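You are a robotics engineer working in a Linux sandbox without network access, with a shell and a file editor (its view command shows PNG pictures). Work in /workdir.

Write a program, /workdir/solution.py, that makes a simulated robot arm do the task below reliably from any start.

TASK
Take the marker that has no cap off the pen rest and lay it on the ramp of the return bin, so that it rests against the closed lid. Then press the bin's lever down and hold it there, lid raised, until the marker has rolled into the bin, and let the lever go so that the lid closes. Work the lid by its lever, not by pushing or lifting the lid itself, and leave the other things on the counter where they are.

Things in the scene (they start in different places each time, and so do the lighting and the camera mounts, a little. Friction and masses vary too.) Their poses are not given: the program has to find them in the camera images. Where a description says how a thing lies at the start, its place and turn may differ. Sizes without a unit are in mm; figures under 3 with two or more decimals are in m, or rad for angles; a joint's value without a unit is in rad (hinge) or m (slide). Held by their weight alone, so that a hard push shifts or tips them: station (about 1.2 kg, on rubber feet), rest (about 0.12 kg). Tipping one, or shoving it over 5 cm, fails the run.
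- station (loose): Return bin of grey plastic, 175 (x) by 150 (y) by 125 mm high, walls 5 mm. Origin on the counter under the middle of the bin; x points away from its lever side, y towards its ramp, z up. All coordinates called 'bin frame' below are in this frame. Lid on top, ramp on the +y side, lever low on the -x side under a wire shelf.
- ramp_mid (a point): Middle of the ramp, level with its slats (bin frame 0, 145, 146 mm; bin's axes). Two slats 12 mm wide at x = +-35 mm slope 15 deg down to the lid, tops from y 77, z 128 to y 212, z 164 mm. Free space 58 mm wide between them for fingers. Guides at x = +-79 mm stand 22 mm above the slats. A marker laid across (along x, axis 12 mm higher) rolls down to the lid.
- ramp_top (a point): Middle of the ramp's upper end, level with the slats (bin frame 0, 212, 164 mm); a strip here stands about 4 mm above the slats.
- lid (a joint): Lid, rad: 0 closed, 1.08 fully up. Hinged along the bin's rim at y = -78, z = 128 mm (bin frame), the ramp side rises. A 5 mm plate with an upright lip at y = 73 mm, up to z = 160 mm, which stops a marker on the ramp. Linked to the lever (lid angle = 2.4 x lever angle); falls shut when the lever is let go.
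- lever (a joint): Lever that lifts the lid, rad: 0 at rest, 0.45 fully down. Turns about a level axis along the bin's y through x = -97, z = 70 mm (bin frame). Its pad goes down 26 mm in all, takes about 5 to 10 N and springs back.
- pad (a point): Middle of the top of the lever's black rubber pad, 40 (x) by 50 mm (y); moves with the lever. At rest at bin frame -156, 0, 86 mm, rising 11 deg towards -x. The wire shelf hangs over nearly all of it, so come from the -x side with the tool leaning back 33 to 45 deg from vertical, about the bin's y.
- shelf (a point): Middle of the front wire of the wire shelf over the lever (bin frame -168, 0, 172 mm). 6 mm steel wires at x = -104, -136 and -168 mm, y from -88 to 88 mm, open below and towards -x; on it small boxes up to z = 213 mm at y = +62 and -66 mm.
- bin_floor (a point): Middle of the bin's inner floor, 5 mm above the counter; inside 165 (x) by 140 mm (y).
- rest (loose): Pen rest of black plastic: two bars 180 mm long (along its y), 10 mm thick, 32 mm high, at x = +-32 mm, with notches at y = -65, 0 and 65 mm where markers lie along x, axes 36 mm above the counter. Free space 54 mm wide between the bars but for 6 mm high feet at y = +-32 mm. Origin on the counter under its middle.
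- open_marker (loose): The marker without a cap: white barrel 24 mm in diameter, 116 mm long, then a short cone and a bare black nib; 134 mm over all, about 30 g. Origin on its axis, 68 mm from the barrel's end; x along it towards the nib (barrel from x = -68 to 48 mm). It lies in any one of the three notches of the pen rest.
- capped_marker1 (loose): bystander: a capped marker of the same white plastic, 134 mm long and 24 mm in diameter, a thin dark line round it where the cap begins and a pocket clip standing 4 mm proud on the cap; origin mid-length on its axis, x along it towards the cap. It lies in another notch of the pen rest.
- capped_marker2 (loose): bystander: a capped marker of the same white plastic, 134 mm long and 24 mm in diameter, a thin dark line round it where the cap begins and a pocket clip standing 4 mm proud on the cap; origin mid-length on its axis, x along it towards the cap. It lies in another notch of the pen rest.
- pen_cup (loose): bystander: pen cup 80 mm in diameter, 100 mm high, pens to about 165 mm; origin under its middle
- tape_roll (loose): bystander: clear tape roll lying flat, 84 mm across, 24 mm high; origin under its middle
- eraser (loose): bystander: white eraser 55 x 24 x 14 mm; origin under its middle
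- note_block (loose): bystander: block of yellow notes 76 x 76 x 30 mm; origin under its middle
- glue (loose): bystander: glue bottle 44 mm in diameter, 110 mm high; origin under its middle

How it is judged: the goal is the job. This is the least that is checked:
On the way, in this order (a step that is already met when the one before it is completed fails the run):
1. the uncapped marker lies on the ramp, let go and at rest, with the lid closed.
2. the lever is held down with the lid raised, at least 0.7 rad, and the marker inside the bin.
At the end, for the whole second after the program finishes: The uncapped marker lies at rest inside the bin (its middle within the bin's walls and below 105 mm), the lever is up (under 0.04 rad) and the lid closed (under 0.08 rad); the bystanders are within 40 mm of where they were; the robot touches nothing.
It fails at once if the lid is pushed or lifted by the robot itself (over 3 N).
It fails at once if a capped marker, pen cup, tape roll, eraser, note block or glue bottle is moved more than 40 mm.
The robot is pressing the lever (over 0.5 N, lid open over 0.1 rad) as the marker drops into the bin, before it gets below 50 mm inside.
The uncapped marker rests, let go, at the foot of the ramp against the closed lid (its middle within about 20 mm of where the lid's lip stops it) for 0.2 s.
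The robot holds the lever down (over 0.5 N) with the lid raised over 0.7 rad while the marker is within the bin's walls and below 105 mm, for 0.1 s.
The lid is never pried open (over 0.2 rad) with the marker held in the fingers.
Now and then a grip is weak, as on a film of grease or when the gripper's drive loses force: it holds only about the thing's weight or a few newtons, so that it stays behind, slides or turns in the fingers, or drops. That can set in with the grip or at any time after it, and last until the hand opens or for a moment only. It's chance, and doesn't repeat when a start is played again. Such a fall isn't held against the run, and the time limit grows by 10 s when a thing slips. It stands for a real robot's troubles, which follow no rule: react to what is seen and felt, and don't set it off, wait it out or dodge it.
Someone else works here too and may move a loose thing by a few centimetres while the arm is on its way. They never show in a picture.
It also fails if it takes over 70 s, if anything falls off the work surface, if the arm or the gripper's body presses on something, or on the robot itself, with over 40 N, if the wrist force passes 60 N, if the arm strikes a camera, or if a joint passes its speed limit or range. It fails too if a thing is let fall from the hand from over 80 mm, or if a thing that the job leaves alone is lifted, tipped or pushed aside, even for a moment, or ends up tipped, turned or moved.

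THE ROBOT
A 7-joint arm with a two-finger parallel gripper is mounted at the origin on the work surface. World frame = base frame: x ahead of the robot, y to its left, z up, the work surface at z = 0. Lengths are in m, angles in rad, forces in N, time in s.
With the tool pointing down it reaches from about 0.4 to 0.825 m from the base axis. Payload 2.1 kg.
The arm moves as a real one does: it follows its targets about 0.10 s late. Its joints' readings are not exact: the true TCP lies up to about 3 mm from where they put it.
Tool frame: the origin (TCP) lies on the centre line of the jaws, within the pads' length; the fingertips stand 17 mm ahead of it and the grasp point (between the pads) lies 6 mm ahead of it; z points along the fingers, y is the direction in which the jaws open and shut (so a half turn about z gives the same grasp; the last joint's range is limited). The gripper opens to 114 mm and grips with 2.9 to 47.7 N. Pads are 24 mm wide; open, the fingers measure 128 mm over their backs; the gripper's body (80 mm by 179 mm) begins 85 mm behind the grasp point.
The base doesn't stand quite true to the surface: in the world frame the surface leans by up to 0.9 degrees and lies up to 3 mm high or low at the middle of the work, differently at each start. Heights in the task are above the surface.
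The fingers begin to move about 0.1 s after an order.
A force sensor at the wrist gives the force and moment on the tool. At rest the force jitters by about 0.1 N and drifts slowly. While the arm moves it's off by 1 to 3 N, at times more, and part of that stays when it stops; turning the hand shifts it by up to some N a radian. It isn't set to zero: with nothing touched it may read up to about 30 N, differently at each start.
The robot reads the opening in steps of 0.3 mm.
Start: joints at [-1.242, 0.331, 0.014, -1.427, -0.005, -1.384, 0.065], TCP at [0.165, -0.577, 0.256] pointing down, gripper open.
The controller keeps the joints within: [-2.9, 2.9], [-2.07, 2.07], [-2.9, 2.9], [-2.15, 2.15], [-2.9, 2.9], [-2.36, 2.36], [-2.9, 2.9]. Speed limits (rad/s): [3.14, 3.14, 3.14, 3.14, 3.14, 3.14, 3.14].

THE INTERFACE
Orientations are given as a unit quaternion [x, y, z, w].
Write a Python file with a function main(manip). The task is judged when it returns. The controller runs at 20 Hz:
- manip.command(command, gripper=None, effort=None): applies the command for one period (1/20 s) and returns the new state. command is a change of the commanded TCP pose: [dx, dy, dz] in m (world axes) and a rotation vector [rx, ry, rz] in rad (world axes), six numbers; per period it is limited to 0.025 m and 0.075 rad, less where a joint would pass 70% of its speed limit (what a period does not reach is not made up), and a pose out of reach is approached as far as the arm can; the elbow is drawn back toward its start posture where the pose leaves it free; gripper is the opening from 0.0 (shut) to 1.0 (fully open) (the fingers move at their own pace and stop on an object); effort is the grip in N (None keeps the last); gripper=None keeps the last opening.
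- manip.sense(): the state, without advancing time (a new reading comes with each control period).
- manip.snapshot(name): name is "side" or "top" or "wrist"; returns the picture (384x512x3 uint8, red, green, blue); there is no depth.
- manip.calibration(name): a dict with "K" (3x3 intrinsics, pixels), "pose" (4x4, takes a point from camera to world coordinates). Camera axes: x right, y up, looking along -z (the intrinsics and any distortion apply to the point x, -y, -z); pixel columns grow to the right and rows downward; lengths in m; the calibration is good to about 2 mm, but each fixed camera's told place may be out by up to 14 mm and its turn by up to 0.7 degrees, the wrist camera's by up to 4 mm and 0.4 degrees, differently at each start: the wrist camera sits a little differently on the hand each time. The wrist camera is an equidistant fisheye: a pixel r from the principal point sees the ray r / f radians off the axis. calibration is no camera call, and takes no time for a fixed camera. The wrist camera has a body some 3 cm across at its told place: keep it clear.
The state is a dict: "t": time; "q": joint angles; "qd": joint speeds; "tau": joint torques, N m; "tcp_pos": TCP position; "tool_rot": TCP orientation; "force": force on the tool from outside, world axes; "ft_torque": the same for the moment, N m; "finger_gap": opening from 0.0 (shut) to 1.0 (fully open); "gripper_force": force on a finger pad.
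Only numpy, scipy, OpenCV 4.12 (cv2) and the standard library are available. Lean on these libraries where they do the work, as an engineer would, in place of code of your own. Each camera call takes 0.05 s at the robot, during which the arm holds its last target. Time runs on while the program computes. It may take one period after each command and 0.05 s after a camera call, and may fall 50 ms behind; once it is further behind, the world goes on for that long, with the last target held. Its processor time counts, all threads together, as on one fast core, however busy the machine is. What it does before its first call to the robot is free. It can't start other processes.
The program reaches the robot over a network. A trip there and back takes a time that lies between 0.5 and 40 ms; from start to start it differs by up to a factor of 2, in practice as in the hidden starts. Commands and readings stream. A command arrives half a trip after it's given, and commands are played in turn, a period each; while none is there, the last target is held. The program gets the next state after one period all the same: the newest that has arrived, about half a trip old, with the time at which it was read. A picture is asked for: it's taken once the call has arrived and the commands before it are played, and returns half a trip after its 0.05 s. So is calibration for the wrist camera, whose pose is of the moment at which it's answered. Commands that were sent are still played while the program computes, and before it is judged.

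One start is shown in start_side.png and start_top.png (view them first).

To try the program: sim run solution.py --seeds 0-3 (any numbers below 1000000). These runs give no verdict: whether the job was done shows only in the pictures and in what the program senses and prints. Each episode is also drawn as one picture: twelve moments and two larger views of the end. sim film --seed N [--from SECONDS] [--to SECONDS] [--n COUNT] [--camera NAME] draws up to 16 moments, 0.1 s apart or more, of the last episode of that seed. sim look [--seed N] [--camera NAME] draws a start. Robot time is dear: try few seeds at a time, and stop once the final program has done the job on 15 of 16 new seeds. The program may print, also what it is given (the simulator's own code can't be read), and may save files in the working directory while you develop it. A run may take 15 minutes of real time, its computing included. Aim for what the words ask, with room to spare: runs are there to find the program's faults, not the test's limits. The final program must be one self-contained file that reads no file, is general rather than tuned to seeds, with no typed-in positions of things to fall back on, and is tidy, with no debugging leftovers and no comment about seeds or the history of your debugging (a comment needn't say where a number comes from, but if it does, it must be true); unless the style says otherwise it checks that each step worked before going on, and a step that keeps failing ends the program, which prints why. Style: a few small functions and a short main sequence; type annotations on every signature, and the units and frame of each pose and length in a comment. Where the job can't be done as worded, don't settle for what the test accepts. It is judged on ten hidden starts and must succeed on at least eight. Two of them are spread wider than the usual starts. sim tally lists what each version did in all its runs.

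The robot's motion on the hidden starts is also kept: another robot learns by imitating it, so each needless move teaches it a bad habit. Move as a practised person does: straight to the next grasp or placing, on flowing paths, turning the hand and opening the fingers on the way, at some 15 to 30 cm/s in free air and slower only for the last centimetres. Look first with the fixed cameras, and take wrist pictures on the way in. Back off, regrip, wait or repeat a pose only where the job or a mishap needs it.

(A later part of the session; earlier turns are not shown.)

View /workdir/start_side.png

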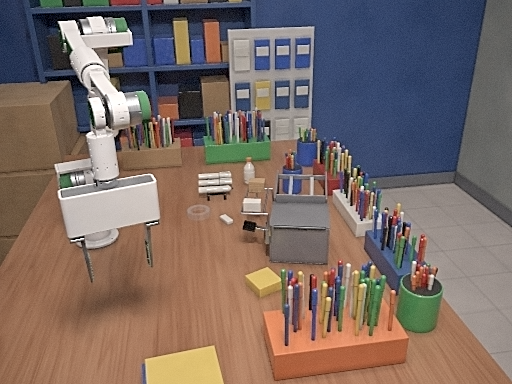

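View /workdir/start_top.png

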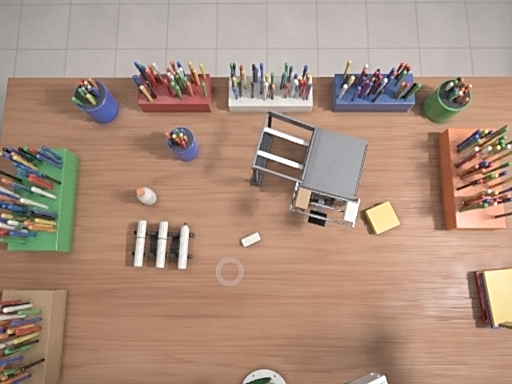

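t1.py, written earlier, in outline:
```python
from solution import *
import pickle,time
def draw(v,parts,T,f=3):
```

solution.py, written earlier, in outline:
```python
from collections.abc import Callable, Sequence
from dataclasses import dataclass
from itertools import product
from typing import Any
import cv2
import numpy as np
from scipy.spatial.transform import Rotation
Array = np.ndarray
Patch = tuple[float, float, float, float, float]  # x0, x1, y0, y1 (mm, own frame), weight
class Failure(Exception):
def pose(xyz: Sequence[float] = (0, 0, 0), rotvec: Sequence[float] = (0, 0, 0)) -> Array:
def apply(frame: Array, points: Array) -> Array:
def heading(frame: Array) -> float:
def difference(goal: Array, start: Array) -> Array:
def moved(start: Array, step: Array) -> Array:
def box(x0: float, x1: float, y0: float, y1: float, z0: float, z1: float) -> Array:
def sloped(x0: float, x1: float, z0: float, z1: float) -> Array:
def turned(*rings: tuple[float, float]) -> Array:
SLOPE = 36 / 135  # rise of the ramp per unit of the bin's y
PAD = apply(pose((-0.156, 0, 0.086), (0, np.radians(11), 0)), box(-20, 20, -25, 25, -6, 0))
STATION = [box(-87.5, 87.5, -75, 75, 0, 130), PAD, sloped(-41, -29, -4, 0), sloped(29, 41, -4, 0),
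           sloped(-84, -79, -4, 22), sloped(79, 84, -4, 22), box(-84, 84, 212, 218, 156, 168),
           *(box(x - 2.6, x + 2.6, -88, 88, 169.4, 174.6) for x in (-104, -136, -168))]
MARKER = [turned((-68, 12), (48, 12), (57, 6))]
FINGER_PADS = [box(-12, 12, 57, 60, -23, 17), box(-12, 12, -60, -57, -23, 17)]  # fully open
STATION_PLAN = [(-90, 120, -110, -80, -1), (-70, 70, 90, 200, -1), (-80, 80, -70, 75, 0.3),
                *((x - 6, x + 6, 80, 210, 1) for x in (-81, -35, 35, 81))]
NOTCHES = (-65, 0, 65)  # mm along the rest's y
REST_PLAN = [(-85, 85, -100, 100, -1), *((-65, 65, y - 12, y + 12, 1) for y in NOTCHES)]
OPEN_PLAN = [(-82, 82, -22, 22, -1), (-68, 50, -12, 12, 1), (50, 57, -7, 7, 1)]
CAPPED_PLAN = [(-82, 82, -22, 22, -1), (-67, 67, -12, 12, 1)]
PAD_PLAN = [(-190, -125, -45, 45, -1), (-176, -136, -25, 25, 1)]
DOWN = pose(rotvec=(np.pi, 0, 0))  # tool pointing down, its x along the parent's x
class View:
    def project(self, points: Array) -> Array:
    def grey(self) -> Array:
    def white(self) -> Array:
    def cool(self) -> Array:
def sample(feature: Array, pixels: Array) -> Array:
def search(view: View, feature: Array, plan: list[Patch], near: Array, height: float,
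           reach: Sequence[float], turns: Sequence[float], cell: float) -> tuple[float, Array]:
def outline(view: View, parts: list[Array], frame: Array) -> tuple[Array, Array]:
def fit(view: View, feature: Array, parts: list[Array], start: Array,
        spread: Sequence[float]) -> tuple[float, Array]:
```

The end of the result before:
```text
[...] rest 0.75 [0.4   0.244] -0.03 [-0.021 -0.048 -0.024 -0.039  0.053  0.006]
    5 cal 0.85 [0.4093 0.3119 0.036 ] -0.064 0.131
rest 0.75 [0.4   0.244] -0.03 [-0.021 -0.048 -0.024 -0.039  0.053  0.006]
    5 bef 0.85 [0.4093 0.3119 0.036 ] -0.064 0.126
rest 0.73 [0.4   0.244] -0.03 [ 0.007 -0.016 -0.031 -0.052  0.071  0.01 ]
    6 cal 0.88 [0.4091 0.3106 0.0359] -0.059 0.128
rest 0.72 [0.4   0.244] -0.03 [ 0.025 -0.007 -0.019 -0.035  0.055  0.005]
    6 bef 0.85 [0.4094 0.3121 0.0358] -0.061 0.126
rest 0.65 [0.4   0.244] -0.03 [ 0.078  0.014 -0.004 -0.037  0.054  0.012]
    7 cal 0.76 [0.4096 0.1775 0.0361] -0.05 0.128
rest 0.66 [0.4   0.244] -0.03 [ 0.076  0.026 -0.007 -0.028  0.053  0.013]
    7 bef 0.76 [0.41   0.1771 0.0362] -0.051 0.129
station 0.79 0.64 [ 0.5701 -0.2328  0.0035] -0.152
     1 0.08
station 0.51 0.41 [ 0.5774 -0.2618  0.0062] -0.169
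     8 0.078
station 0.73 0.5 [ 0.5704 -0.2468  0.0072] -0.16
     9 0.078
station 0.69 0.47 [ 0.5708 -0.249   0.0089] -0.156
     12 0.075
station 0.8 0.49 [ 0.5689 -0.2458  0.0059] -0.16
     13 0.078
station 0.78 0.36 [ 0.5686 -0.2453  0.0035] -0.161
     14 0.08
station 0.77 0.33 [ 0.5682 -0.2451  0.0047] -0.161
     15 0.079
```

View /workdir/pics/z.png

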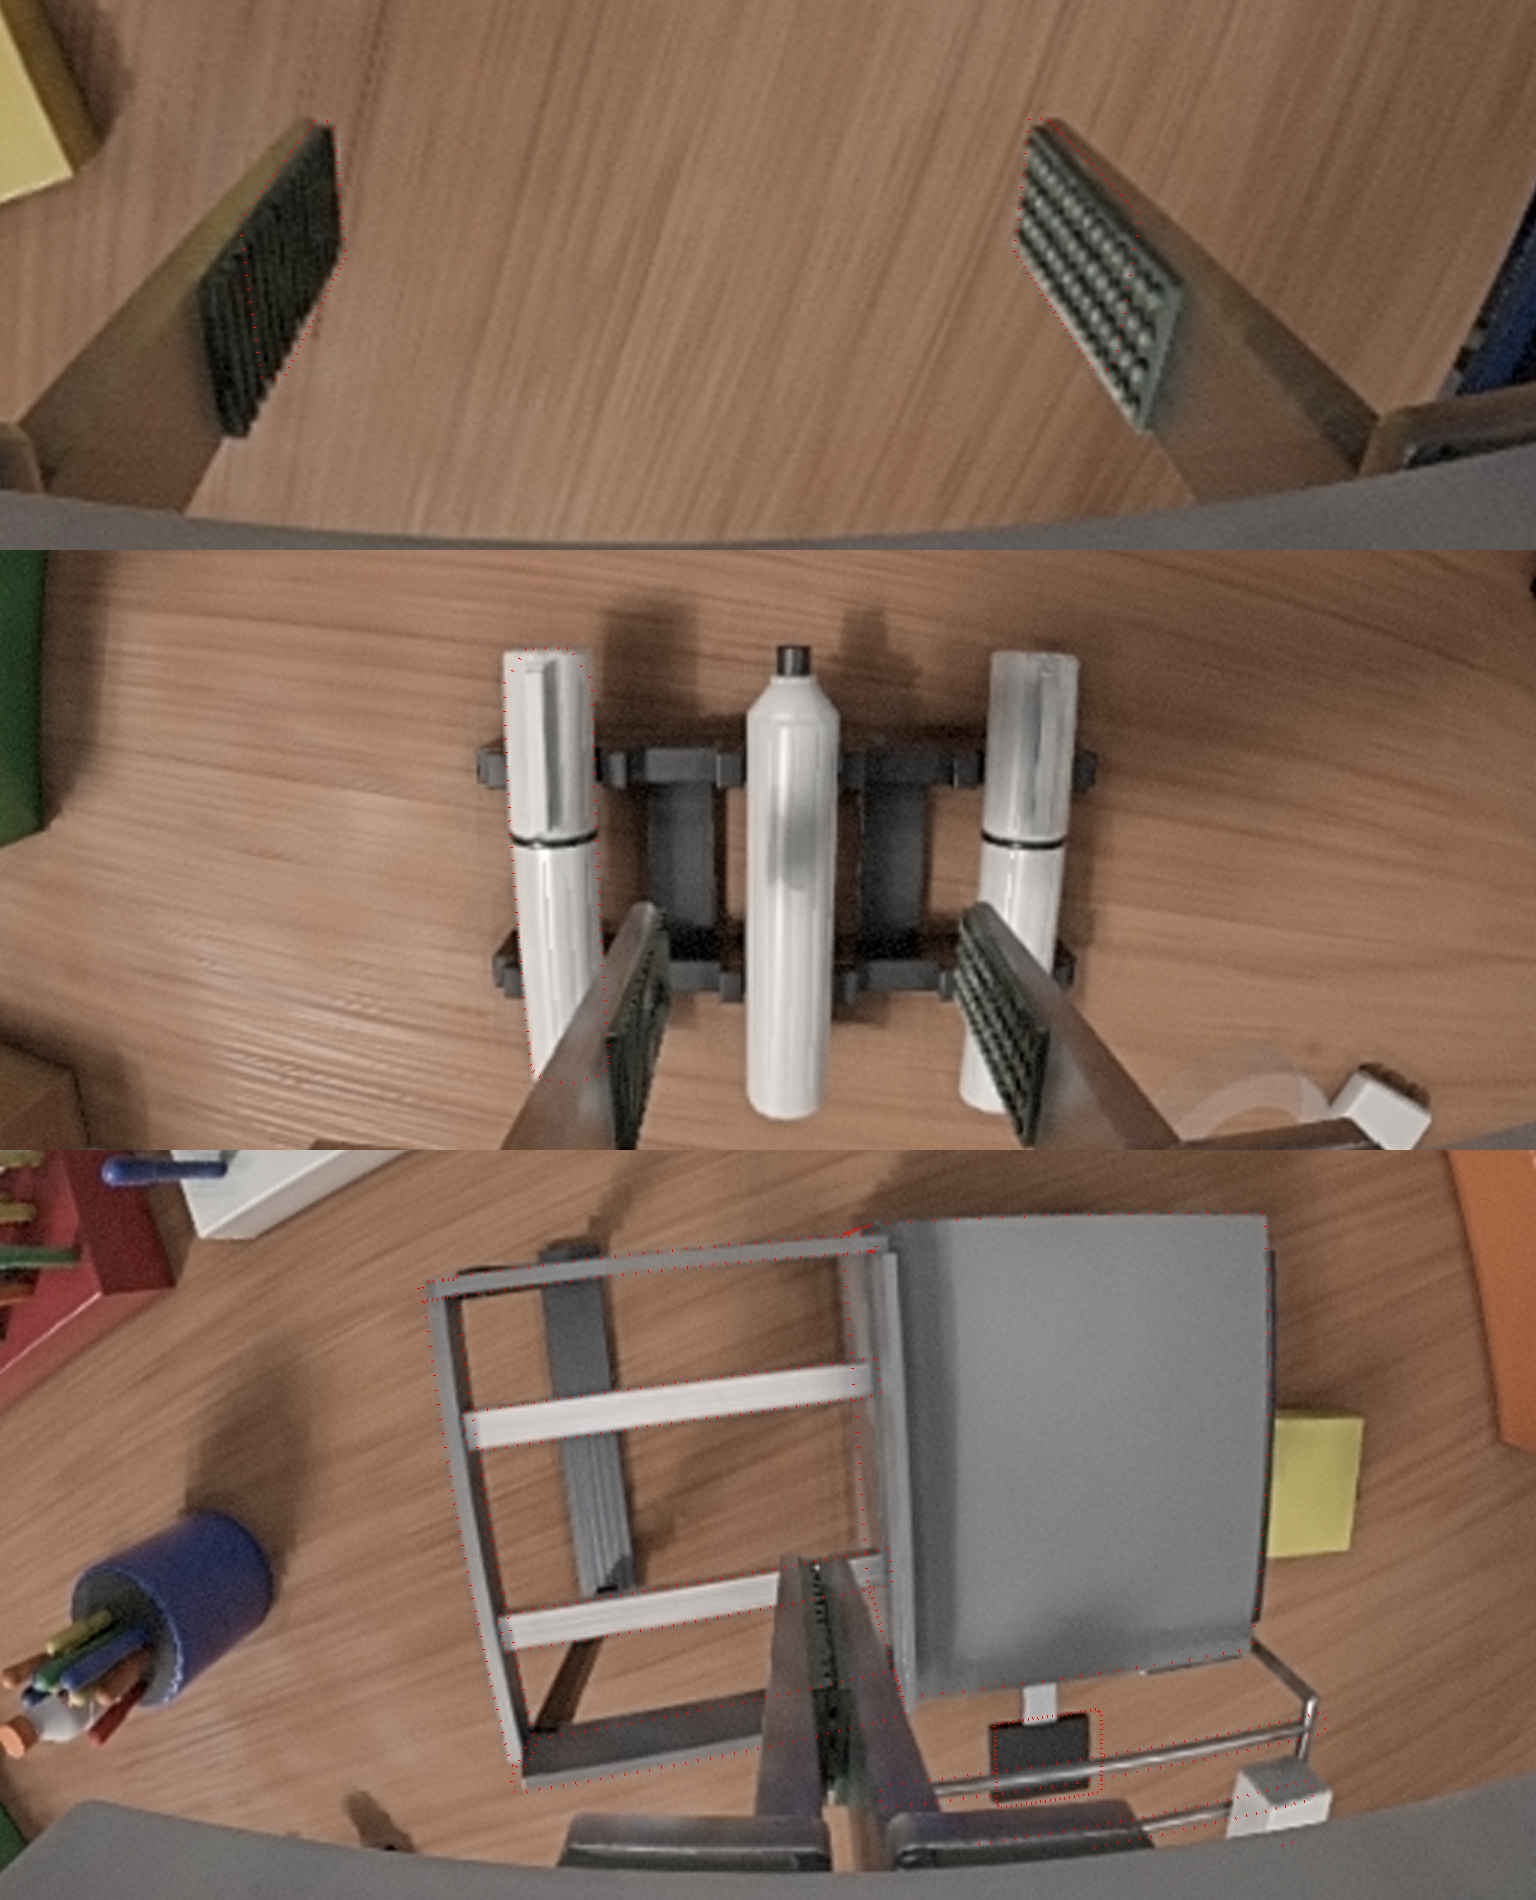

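```bash
cd /workdir; cat > ba.py <<'E'
from t1 import *
import solution,io,contextlib
from scipy.optimize import least_squares
np.set_printoptions(precision=2,suppress=True,linewidth=170)
def bundle(model,d0,dsig,obs,G,frames,fsig,csig,iters=(5,4,3,2,2)):
    # obs: (group, image,K,tcp,H)
    nd=len(d0); x=np.zeros(nd+12*G)
    def un(x): return model(d0+x[:nd]*dsig),[frames[g]@pose(*np.split(x[nd+12*g:][:6]*fsig,2)) for g in range(G)],[pose(*np.split(x[nd+12*g+6:][:6]*csig,2)) for g in range(G)]
    for span in iters:
        parts,F,C=un(x); M=[]
        for g,im,K,T,H in obs:
            v=View(im,K,T@H@C[g],True); f=cv2.GaussianBlur(v.cool(),(0,0),.7)
            for k,part in enumerate(parts):
                P,N=outline(v,[part],F[g])
                if not len(P): continue
                W=np.linalg.lstsq(np.c_[part,np.ones(len(part))].T,np.c_[P,np.ones(len(P))].T)[0].T
                U=v.project(apply(F[g],P)); o=np.arange(-span-1,span+1.1,.25); pr=sample(f,U[:,None]+o[:,None]*N[:,None]); fall=pr[:,:-8]-pr[:,8:]; e=o[4:-4][fall.argmax(1)]
                ok=(fall.max(1)>.22)&(abs(e)<span); M.append((g,K,T@H,k,W[ok],(U+e[:,None]*N)[ok],N[ok]))
        def res(x):
            parts,F,C=un(x); r=np.concatenate([((View(None,K,TH@C[g],True).project(apply(F[g],W@parts[k]))-U)*N).sum(1) for g,K,TH,k,W,U,N in M])
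            return np.r_[r/(1+(r/.8)**2)**.35/1.5,x]
        x=least_squares(res,x,max_nfev=8).x
    r=res(x); print('dims',d0+x[:nd]*dsig,'med',np.median(abs(r))*1.5); return un(x)
def fing(d): return [box(-d[0],d[0],57+d[4],57+d[1],d[2],d[3]),box(-d[0],d[0],-57-d[1],-57-d[4],d[2],d[3])]
obs=[];
for i in range(12):
    d=pickle.load(open(f'd/s{i}.pkl','rb')); obs.append((i,d['wrist'][0],d['wrist'][1]['K'],np.eye(4),np.linalg.inv(tcp(d['s']))@d['wrist'][1]['pose']))
parts,F,C=bundle(fing,np.array([11,3,-33,15,0.]),np.array([3,2,5,3,1.]),obs,12,[np.eye(4)]*12,np.full(6,1e-7),np.array([.002]*3+[.004]*3))
for c in C: print(c[:3,3]*1e3,np.degrees(Rotation.from_matrix(c[:3,:3]).as_rotvec()))
CC={0:C[1],6:C[6]}
g,im,K,T,H=obs[2]; a=draw(View(im,K,H@C[2],True),parts,np.eye(4),4)[750:1300,400:1936]
def stat(d): return [box(-87.5,87.5,-75,75,0,125),box(-d[0],d[0],d[1],75,125,d[2]),apply(pose((-0.156, 0, 0.086), (0, np.radians(11), 0)), box(-20, 20, -25, 25, -d[3], 0)),sloped(-41,-29,-d[4],0),sloped(29,41,-d[4],0),
  sloped(-d[6],-d[5],-d[7],d[12]),sloped(d[5],d[6],-d[7],d[12]),box(-84,84,d[8],d[9],d[10],d[11]),*(box(x - 2.6, x + 2.6, -88, 88, 169.4, 174.6) for x in (-104, -136, -168)),box(-d[13],d[13],d[14],d[15],0,6)]
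obs=[];fr=[]
for g,s in enumerate((0,6)):
    L,I,b,r=pickle.load(open(f'd/v{s}.pkl','rb')); H=np.linalg.inv(tcp(I[5][3]))@I[5][2]['pose']@CC[s]
    for k in (9,12,13,14,15): obs.append((g,I[k][1],I[k][2]['K'],tcp(I[k][3]),H))
    fr.append(find_station(View(I[13][1],I[13][2]['K'],tcp(I[13][3])@H,True),pose((b[1],b[2],0),(0,0,b[3])),(.06,.06),.28))
parts,F,C=bundle(stat,np.array([87.5,-78,130,6,4,79,84,4,212,218,156,168,22,85,192,218]),np.array([3]*13+[8]*3),obs,2,fr,np.array([.005]*3+[.01]*3),np.array([.001]*3+[.004]*3),(6,5,4,3,2,2))
for f,c in zip(F,C): print(f[:3,3]*1e3,np.degrees(Rotation.from_matrix(f[:3,:3]).as_rotvec()),c[:3,3]*1e3,np.degrees(Rotation.from_matrix(c[:3,:3]).as_rotvec()))
out=[a]
for j,sl in ((0,slice(250,1000)),(8,slice(50,800))):
    g,im,K,T,H=obs[j]; out.append(draw(View(im,K,T@H@C[g],True),parts,F[g])[sl])
cv2.imwrite('pics/z.png',np.vstack(out))
E
OMP_NUM_THREADS=1 python3 ba.py
```

View /workdir/pics/z.png

```text
dims [ 10.81   2.19 -33.01  11.29  -0.91] med 0.21475329666712337
[ 1.84  1.36 -0.52] [ 0.06 -0.12 -0.03]
[-1.01  1.99 -0.01] [ 0.08 -0.05 -0.13]
[-0.35  2.4   1.38] [0.09 0.07 0.09]
[ 0.13  0.08 -1.21] [ 0.02 -0.06 -0.08]
[-0.71 -1.39  0.28] [-0.04  0.06  0.01]
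[-0.79 -2.92 -0.07] [-0.11  0.04 -0.02]
[-1.11  0.68 -2.01] [ 0.05  0.   -0.14]
[ 1.01  0.1  -0.52] [ 0.02 -0.04 -0.01]
[ 1.06  0.84 -0.47] [0.05 0.01 0.1 ]
[-1.78  0.01 -0.38] [-0.01  0.1  -0.  ]
[1.95 1.5  1.96] [ 0.03 -0.18 -0.08]
[-1.06  2.22  1.61] [0.08 0.07 0.02]
station 0.82 0.47 [ 0.62 -0.22  0.  ] -0.286
station 0.83 0.5 [ 0.57 -0.25  0.  ] -0.164
dims [ 89.35 -81.56 131.21   4.61   2.86  78.79  84.42  11.77 210.93 216.23 152.16 168.29  22.29  95.19 189.93 219.5 ] med 0.2494654693368264
[ 618.28 -218.13    2.72] [  0.49  -0.12 -16.74] [ 0.09  0.17 -0.51] [-0.13 -0.18 -0.26]
[ 570.19 -244.82    2.81] [ 0.07  0.35 -9.42] [ 0.03  0.86 -1.28] [ 0.03 -0.06 -0.06]
```

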